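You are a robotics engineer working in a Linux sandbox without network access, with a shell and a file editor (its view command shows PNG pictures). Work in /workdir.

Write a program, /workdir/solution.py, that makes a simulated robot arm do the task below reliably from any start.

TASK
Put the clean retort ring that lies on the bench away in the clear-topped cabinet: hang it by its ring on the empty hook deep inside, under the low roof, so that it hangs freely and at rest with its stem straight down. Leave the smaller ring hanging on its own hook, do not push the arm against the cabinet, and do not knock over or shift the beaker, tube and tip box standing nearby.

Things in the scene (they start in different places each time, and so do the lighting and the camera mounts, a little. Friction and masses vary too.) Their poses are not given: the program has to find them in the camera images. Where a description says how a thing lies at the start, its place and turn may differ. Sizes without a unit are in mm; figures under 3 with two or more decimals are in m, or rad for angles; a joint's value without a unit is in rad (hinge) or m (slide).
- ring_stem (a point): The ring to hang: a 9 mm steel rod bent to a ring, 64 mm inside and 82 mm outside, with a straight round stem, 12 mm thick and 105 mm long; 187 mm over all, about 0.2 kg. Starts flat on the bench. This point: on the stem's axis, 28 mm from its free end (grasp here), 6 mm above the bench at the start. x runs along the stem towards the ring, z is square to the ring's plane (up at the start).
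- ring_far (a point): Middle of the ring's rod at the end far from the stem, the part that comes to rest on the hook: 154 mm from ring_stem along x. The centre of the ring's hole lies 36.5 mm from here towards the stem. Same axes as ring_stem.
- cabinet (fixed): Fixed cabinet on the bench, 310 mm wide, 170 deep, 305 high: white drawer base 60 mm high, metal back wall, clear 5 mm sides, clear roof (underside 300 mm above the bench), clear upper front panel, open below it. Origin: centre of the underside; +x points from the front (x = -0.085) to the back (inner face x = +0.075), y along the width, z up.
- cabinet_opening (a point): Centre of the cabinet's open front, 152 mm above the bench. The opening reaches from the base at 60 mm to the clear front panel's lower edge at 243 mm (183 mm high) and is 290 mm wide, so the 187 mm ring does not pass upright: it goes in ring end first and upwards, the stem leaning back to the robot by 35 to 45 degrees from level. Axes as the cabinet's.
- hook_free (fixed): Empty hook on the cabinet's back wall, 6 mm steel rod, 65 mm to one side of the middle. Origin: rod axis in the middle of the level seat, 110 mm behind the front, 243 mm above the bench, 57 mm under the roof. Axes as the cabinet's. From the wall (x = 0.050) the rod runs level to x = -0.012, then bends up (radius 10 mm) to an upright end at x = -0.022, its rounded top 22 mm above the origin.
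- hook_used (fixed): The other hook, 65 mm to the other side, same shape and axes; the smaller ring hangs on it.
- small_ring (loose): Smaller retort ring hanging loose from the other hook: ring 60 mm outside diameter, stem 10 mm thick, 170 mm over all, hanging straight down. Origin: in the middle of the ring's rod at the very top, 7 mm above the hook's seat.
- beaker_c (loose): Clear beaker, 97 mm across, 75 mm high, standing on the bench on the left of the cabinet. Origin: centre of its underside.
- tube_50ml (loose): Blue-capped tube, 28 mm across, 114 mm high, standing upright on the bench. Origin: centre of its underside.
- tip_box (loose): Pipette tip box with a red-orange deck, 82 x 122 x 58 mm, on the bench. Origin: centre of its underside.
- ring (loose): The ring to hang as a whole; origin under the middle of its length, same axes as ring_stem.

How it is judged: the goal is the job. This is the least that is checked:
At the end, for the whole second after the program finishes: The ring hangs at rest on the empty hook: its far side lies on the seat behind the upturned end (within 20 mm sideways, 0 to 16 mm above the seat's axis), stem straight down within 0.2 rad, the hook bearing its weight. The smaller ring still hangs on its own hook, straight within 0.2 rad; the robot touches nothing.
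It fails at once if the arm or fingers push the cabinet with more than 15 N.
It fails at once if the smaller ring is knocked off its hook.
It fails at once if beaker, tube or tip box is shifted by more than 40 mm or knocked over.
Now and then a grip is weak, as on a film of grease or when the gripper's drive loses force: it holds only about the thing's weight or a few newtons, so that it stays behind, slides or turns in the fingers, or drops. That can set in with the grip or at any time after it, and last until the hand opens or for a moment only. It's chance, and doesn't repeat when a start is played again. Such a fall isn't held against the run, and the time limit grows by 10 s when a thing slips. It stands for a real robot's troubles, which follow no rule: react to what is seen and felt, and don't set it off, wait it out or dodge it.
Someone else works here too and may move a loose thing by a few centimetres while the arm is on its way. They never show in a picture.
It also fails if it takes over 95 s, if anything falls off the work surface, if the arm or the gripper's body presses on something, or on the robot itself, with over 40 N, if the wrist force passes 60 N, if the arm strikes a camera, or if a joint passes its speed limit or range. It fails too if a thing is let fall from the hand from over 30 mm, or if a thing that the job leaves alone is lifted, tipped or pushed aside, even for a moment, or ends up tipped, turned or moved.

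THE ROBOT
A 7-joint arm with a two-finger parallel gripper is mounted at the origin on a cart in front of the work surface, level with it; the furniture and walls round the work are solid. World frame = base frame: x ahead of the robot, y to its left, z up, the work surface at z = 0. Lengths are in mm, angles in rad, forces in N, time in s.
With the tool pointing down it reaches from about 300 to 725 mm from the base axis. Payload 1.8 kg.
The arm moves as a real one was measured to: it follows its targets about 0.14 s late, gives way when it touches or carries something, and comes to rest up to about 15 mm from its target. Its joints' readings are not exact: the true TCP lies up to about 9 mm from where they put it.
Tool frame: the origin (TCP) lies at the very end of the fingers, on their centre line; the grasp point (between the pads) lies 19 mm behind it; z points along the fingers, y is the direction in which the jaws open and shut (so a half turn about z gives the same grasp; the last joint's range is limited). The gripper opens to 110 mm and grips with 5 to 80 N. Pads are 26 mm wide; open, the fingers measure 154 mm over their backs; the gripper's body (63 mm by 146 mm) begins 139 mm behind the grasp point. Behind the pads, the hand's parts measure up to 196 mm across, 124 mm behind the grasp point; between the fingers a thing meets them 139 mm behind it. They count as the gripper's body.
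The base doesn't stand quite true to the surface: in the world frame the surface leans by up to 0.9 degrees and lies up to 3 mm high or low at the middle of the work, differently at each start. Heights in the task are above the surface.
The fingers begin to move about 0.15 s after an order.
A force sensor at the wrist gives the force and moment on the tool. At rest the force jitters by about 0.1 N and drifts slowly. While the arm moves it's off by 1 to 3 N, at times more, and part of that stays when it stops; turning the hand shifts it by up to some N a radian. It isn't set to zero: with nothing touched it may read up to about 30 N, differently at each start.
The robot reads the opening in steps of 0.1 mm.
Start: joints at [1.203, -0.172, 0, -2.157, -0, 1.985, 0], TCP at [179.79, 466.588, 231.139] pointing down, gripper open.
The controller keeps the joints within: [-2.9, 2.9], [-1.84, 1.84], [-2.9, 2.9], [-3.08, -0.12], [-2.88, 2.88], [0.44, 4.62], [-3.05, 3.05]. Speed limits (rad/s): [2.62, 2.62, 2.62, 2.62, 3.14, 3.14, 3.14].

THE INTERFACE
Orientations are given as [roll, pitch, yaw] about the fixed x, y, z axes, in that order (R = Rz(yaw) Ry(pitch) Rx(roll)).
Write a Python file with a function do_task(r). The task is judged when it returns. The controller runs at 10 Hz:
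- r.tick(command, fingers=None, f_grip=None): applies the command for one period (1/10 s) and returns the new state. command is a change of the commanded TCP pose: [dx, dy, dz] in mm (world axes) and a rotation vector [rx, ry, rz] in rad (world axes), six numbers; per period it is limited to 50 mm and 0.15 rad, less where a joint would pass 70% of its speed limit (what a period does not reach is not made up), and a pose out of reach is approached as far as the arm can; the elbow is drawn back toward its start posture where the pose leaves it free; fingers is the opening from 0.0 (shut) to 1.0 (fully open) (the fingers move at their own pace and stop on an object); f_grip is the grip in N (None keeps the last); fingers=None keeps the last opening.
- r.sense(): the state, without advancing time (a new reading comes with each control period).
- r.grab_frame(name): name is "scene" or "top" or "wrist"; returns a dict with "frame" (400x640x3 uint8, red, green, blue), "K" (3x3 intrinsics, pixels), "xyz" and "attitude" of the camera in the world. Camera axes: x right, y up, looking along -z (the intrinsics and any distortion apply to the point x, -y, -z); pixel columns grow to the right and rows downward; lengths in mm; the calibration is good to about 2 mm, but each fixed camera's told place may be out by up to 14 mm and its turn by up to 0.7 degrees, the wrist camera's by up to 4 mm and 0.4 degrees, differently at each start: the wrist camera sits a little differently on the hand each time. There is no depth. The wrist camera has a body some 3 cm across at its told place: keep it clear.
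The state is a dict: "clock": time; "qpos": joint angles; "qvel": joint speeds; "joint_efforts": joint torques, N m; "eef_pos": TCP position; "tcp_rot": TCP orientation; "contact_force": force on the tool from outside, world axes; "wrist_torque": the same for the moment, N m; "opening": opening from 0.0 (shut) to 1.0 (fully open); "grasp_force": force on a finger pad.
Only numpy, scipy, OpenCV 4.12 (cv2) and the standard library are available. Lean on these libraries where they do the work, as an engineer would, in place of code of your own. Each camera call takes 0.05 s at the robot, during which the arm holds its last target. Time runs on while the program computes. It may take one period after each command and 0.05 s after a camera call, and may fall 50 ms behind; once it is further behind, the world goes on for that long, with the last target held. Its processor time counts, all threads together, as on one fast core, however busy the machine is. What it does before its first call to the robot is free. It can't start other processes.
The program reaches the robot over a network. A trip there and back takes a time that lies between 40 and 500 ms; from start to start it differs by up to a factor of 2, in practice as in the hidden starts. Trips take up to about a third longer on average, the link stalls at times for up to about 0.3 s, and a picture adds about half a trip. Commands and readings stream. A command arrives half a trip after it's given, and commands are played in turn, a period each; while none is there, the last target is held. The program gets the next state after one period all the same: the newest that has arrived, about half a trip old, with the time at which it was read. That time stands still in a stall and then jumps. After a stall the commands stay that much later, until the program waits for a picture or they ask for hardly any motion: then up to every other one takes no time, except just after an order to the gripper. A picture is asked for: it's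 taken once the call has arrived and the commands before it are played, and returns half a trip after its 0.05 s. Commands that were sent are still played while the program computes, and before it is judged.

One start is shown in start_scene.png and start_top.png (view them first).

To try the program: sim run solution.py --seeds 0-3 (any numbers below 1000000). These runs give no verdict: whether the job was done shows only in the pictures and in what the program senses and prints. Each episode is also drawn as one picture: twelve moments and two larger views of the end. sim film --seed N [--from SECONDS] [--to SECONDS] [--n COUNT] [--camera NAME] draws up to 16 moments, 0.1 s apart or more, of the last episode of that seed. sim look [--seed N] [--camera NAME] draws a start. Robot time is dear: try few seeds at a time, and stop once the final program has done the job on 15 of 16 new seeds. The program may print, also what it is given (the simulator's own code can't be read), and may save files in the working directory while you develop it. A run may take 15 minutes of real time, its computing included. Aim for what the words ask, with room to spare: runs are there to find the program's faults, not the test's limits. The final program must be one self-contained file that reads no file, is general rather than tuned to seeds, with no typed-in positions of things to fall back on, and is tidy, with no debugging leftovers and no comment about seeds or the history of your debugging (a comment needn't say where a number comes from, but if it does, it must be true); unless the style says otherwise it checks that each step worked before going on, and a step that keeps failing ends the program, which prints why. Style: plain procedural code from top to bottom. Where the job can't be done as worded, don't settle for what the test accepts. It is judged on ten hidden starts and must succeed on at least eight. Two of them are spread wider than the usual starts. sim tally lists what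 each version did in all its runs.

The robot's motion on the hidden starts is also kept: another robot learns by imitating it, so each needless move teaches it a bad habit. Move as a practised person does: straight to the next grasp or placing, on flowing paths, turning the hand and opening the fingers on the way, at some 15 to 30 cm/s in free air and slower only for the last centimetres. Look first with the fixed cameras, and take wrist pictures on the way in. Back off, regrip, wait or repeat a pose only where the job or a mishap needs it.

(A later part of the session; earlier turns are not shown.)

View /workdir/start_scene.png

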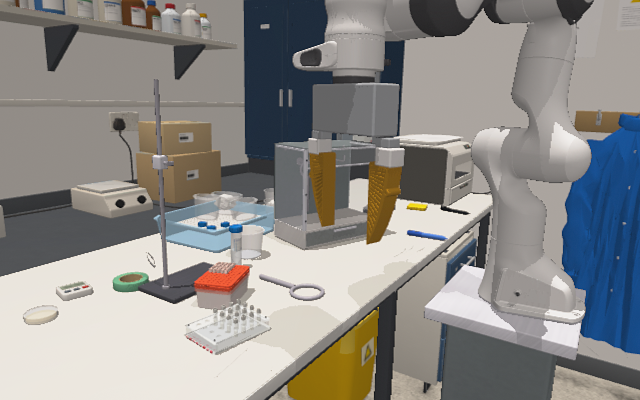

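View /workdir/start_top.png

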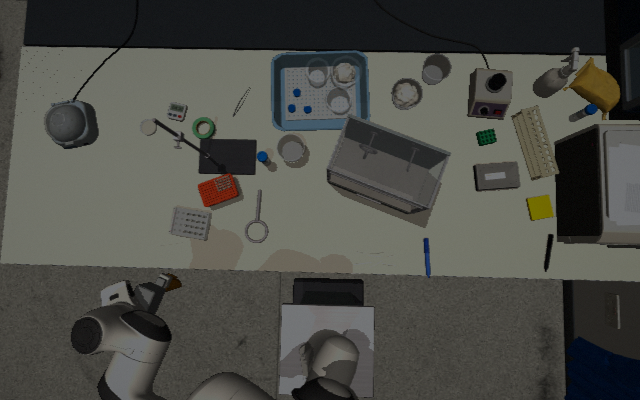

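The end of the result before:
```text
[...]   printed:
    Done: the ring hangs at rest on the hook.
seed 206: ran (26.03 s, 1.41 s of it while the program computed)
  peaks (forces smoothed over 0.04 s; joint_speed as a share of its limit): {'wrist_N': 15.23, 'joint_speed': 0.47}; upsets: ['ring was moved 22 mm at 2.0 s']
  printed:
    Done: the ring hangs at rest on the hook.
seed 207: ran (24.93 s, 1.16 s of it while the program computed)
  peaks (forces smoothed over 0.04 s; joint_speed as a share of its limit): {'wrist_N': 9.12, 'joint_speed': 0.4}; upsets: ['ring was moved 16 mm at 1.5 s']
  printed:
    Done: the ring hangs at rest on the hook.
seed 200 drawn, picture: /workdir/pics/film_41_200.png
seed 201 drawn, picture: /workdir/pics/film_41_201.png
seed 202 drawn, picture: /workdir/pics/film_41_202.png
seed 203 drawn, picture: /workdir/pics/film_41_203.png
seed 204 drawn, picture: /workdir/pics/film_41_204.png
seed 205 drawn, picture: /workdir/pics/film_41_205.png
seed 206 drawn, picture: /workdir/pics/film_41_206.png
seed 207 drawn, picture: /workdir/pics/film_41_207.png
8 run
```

```bash
cd /workdir && cat > ends.py <<'E'
import sys,glob,cv2,numpy as np
o=[]
for p in sys.argv[1:]:
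    im=cv2.imread(p);e=im[675:];a=e[:300,120:520];b=cv2.resize(e[110:290,760:1090],(550,300));w=np.hstack([a,b]);cv2.putText(w,p[-7:-4],(5,290),0,.8,(0,0,255),2);o.append(w)
cv2.imwrite('m.png',np.vstack([np.hstack(o[i:i+2]) for i in range(0,len(o),2)]))
E
python3 ends.py pics/film_41_20?.png; sim tally | tail -3
```

View /workdir/m.png

View /workdir/pics/film_41_200.png

```text
version 18, dev.py: 1 runs, on seeds 104; peak wrist force 11 N, highest fall 4 mm, largest shift of a thing to be left alone 0 mm
version 19, dev.py: 4 runs, on seeds 105-108; peak wrist force 19 N, highest fall 2 mm, largest shift of a thing to be left alone 0 mm
version 20, solution.py as it stands: 8 runs, on seeds 200-207; peak wrist force 19 N, highest fall 2 mm, largest shift of a thing to be left alone 0 mm
```

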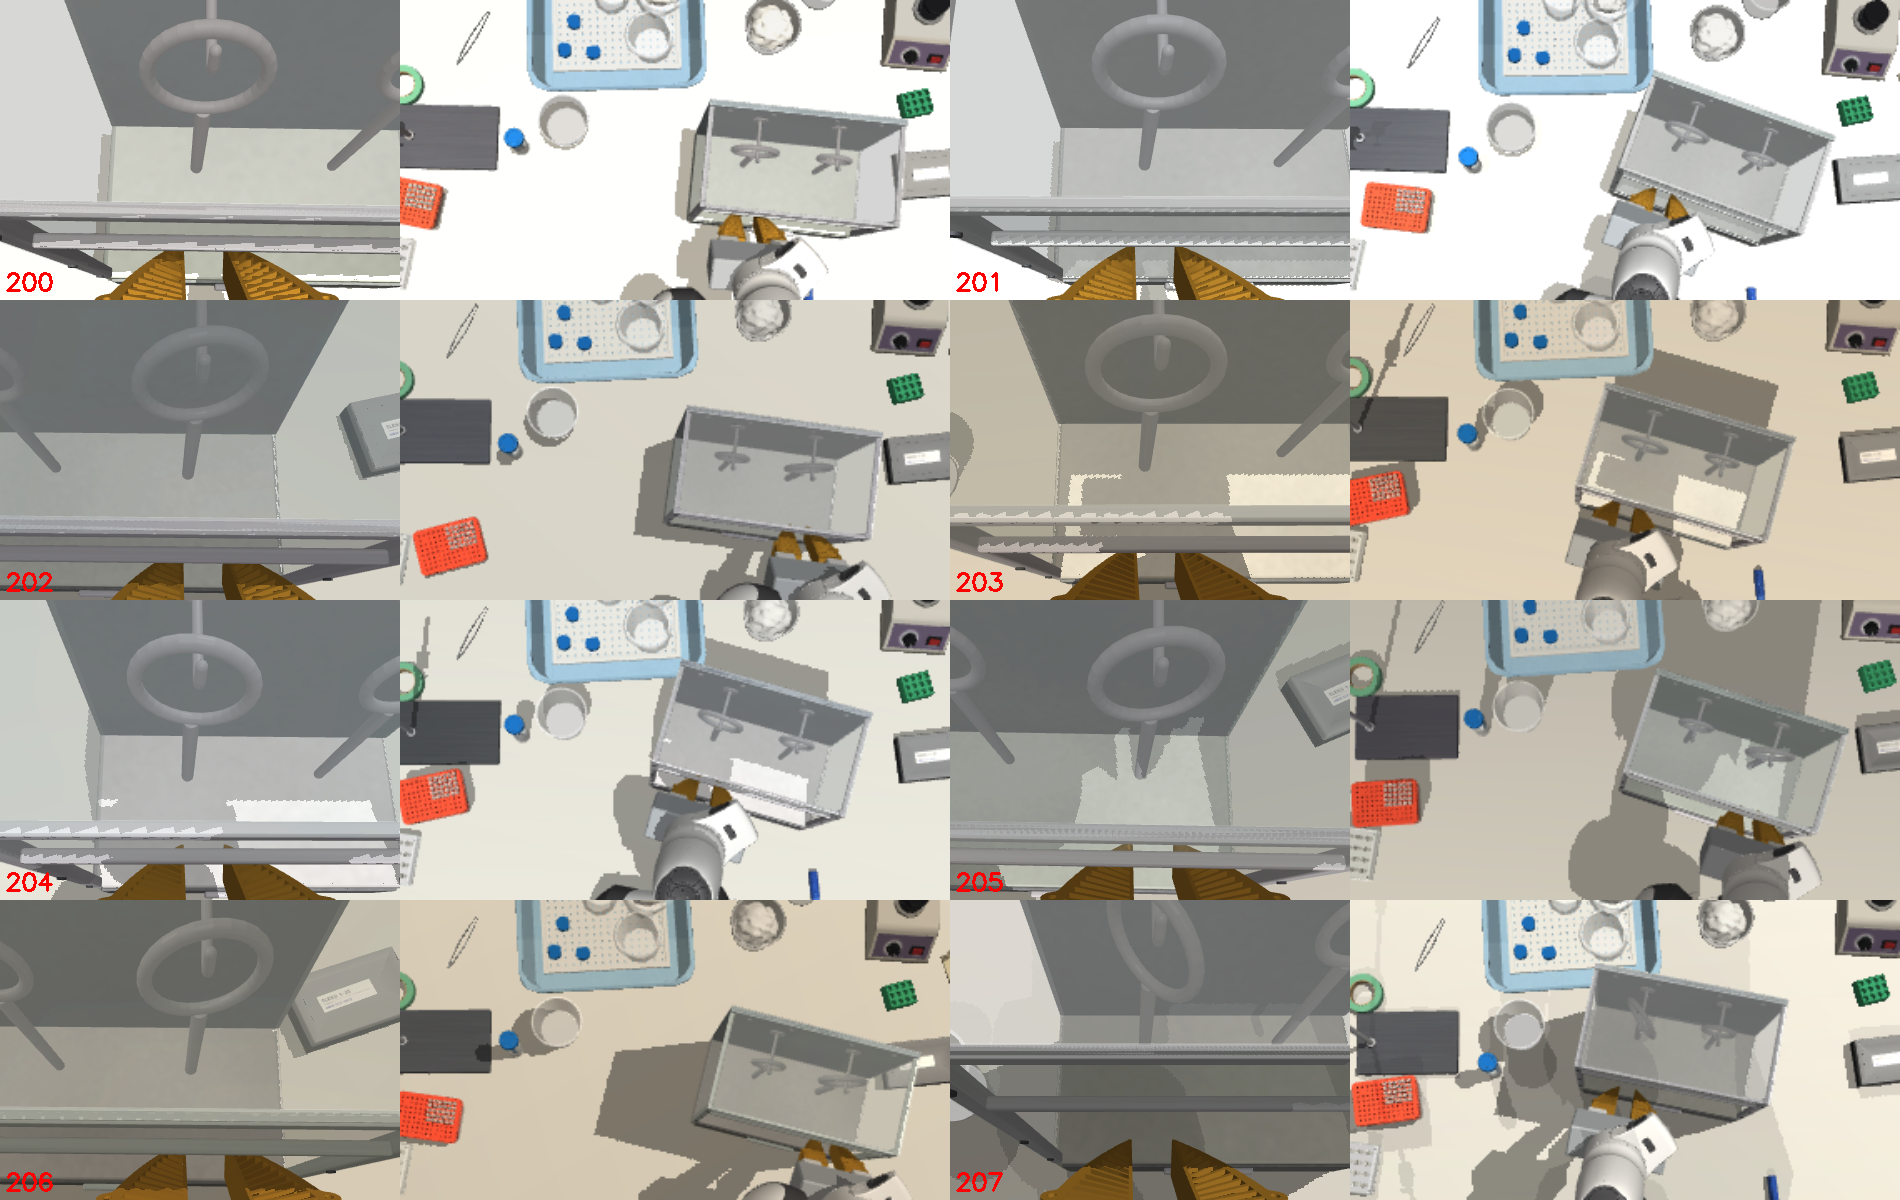

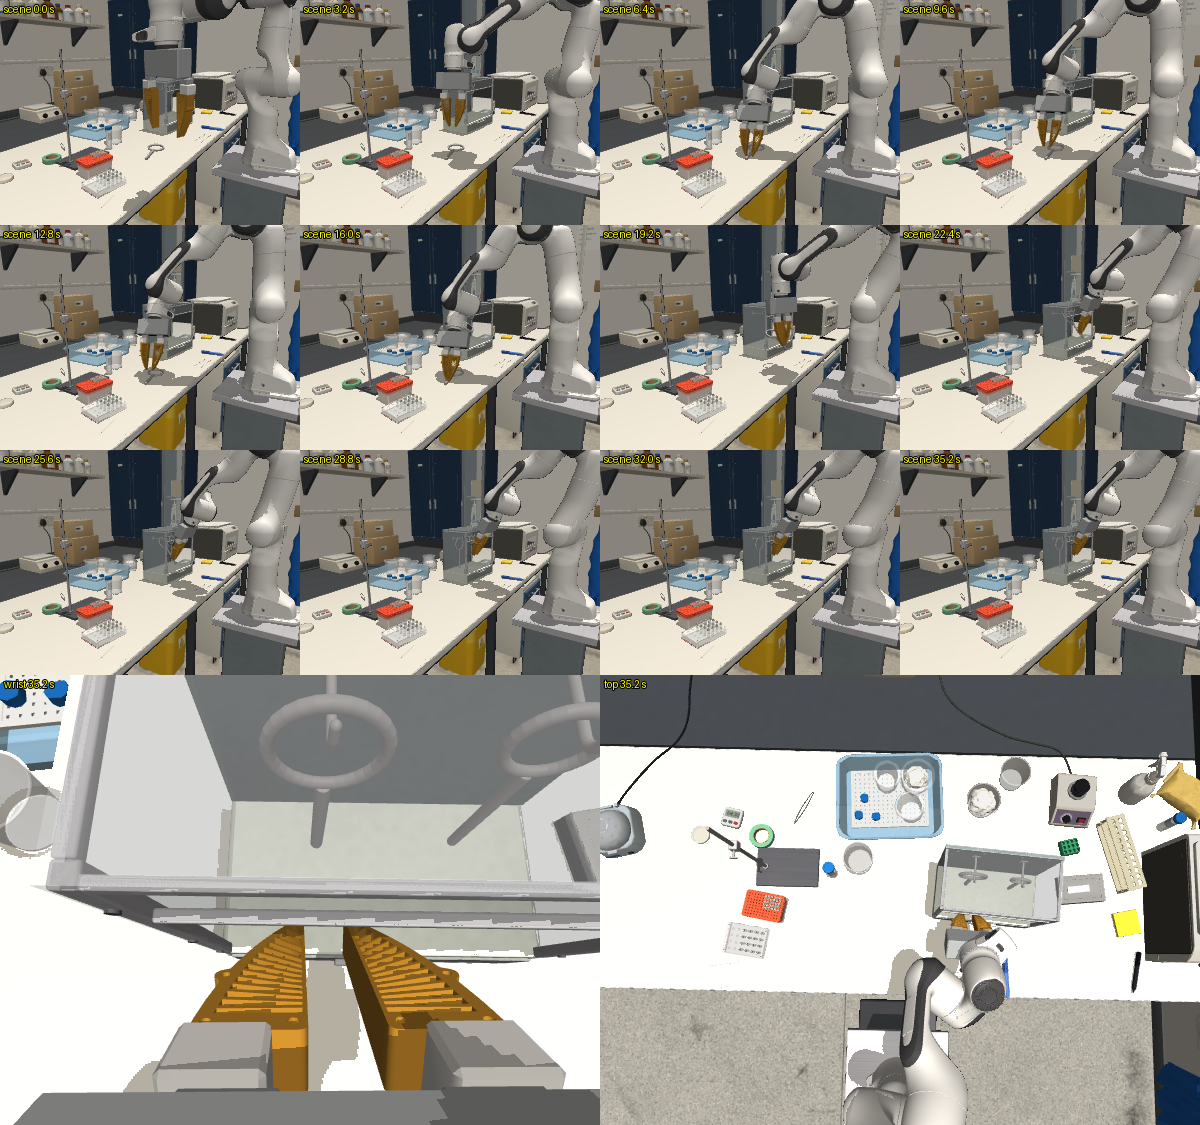

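View /workdir/pics/film_41_207.png

```bash
cd /workdir && sim film --seed 207 --from 14.5 --to 26 --n 16 --camera wrist
```

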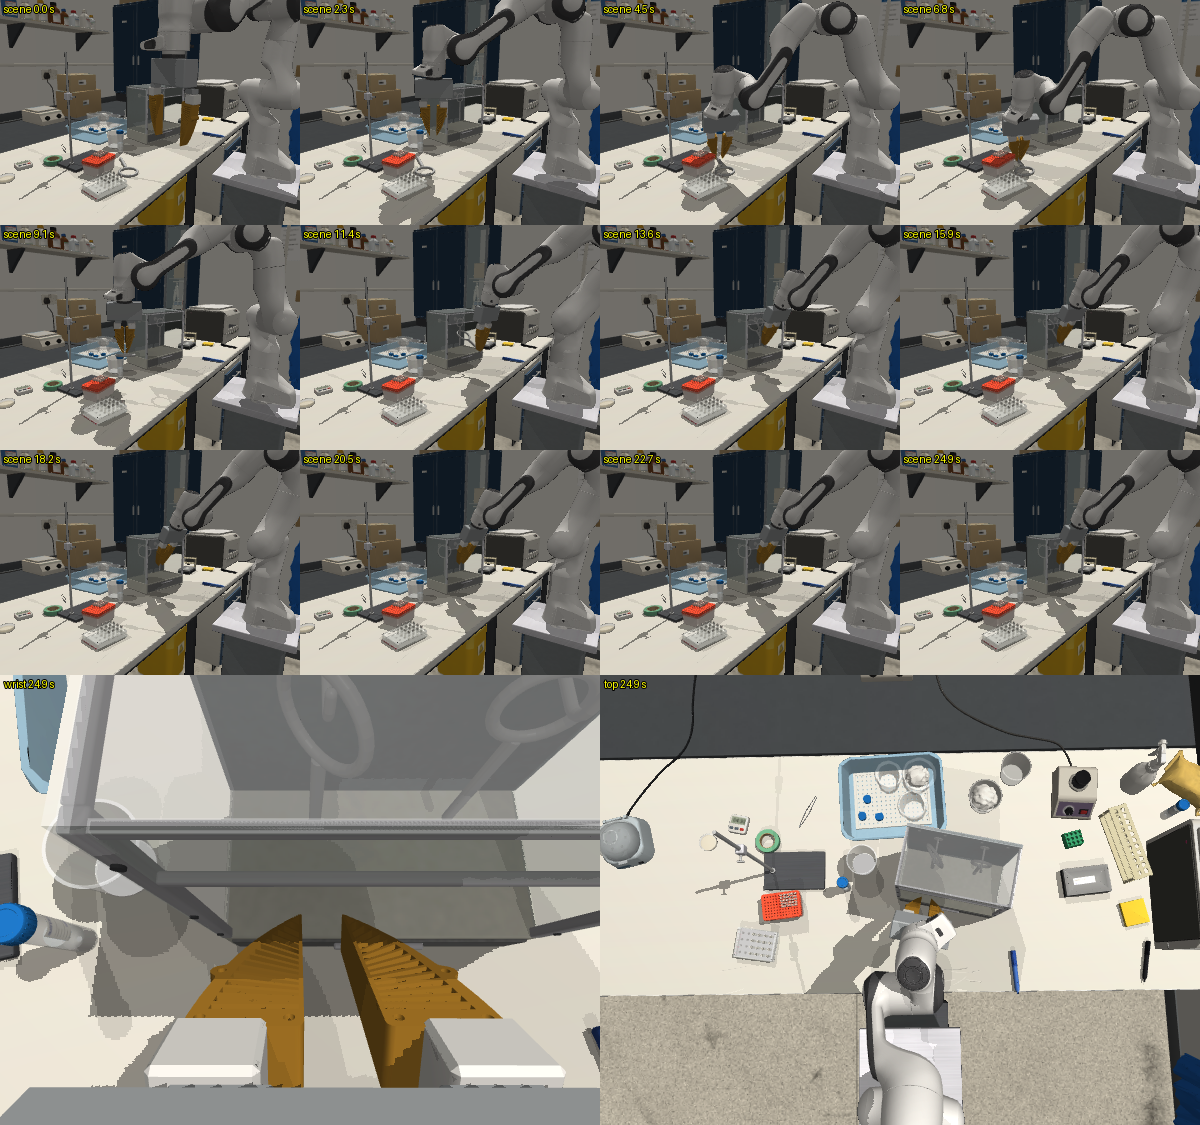

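```text
picture: /workdir/pics/part_10_207.png
```

View /workdir/pics/part_10_207.png

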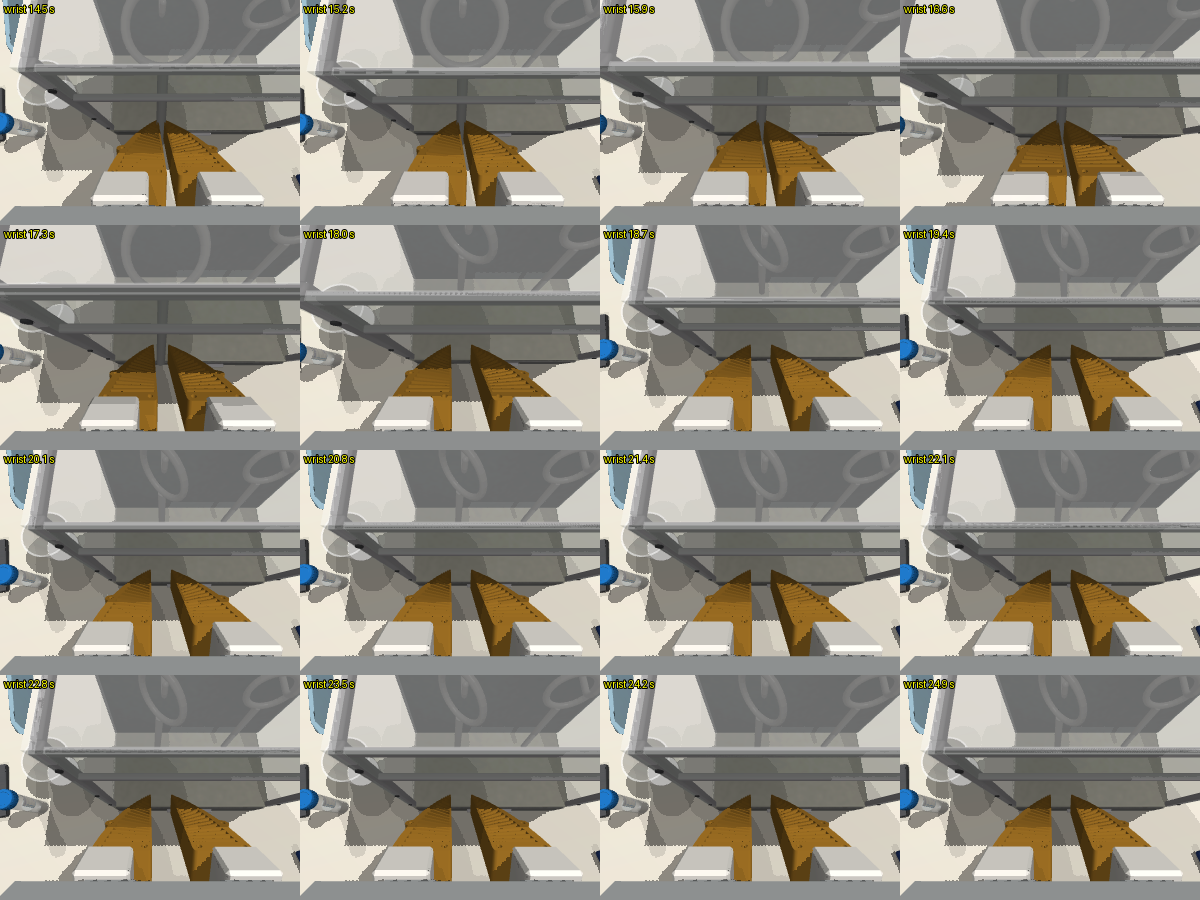

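```bash
cd /workdir && sim run solution.py --seeds 208-215 && python3 ends.py $(for s in 208 209 210 211 212 213 214 215; do ls -t pics/film_*_$s.png | head -1; done); sim tally | tail -2
```

View /workdir/m.png

```text
seed 208: ran (25.65 s, 1.32 s of it while the program computed)
  peaks (forces smoothed over 0.04 s; joint_speed as a share of its limit): {'wrist_N': 8.75, 'joint_speed': 0.45}
  printed:
    Done: the ring hangs at rest on the hook.
seed 209: ran (26.43 s, 1.36 s of it while the program computed)
  peaks (forces smoothed over 0.04 s; joint_speed as a share of its limit): {'wrist_N': 15.06, 'joint_speed': 0.28}
  printed:
    Done: the ring hangs at rest on the hook.
seed 210: ran (34.88 s, 1.51 s of it while the program computed)
  peaks (forces smoothed over 0.04 s; joint_speed as a share of its limit): {'wrist_N': 10.56, 'joint_speed': 0.3}; upsets: ['ring was moved 23 mm at 2.2 s']
  printed:
    The ring is not hung yet: it has to be gripped anew.
    Done: the ring hangs at rest on the hook.
seed 211: ran (28.97 s, 1.46 s of it while the program computed)
  peaks (forces smoothed over 0.04 s; joint_speed as a share of its limit): {'wrist_N': 7.43, 'joint_speed': 0.33}; upsets: ['ring was moved 22 mm at 2.2 s']
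  printed:
    Done: the ring hangs at rest on the hook.
seed 212: ran (27.77 s, 1.33 s of it while the program computed)
  peaks (forces smoothed over 0.04 s; joint_speed as a share of its limit): {'wrist_N': 7.7, 'joint_speed': 0.43}
  printed:
    Done: the ring hangs at rest on the hook.
seed 213: ran (29.13 s, 1.23 s of it while the program computed)
  peaks (forces smoothed over 0.04 s; joint_speed as a share of its limit): {'wrist_N': 22.47, 'joint_speed': 0.46}
  printed:
    Done: the ring hangs at rest on the hook.
seed 214: ran (26.27 s, 1.4 s of it while the program computed)
  peaks (forces smoothed over 0.04 s; joint_speed as a share of its limit): {'wrist_N': 11.98, 'joint_speed': 0.33}; upsets: ['ring was moved 24 mm at 2.1 s']
  printed:
    Done: the ring hangs at rest on the hook.
seed 215: ran (26.96 s, 1.43 s of it while the program computed)
  peaks (forces smoothed over 0.04 s; joint_speed as a share of its limit): {'wrist_N': 7.81, 'joint_speed': 0.47}; upsets: ['ring was moved 25 mm at 2.3 s']
  printed:
    Done: the ring hangs at rest on the hook.
seed 208 drawn, picture: /workdir/pics/film_49_208.png
seed 209 drawn, picture: /workdir/pics/film_49_209.png
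seed 210 drawn, picture: /workdir/pics/film_49_210.png
seed 211 drawn, picture: /workdir/pics/film_49_211.png
seed 212 drawn, picture: /workdir/pics/film_49_212.png
seed 213 drawn, picture: /workdir/pics/film_49_213.png
seed 214 drawn, picture: /workdir/pics/film_49_214.png
seed 215 drawn, picture: /workdir/pics/film_49_215.png
8 run
version 19, dev.py: 4 runs, on seeds 105-108; peak wrist force 19 N, highest fall 2 mm, largest shift of a thing to be left alone 0 mm
version 20, solution.py as it stands: 16 runs, on seeds 200-215; peak wrist force 22 N, highest fall 2 mm, largest shift of a thing to be left alone 0 mm
```

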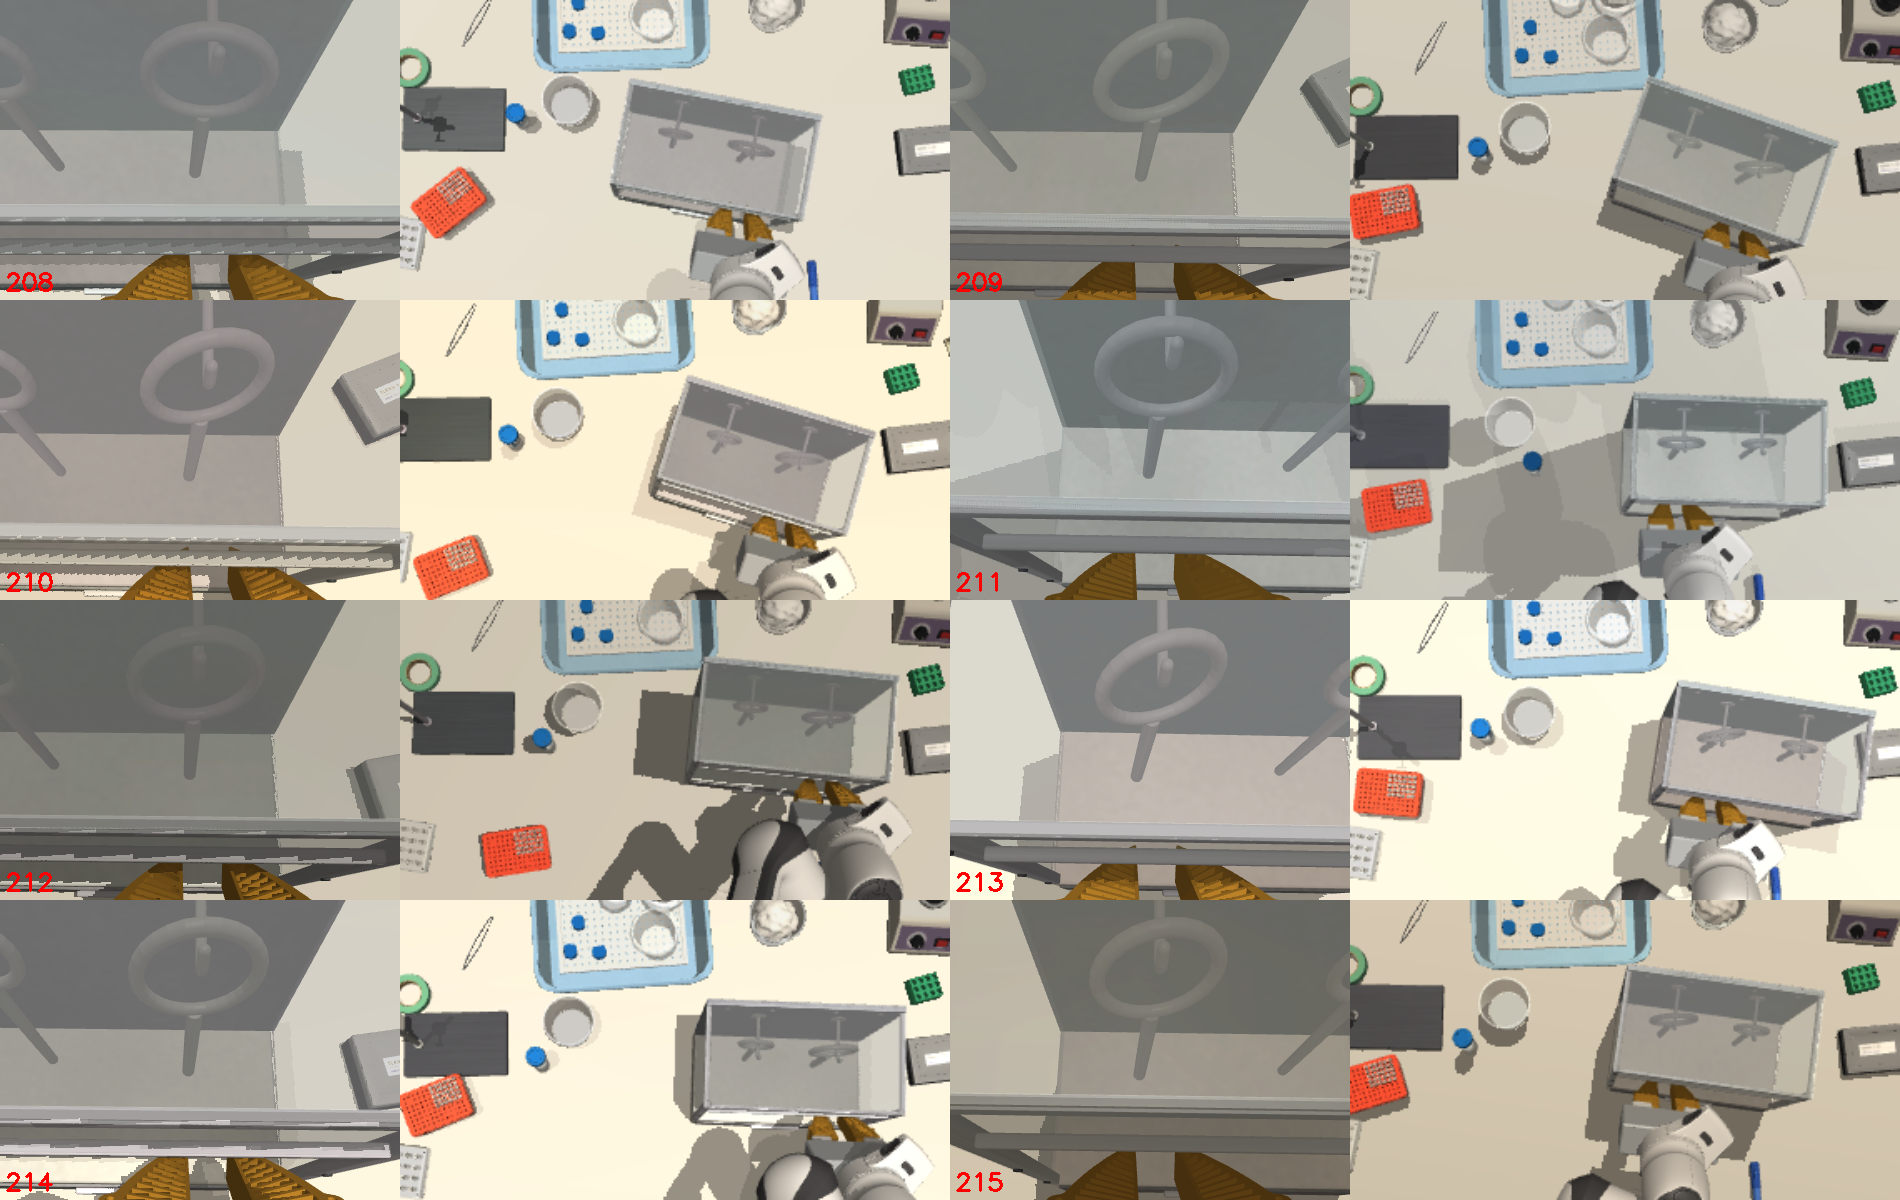

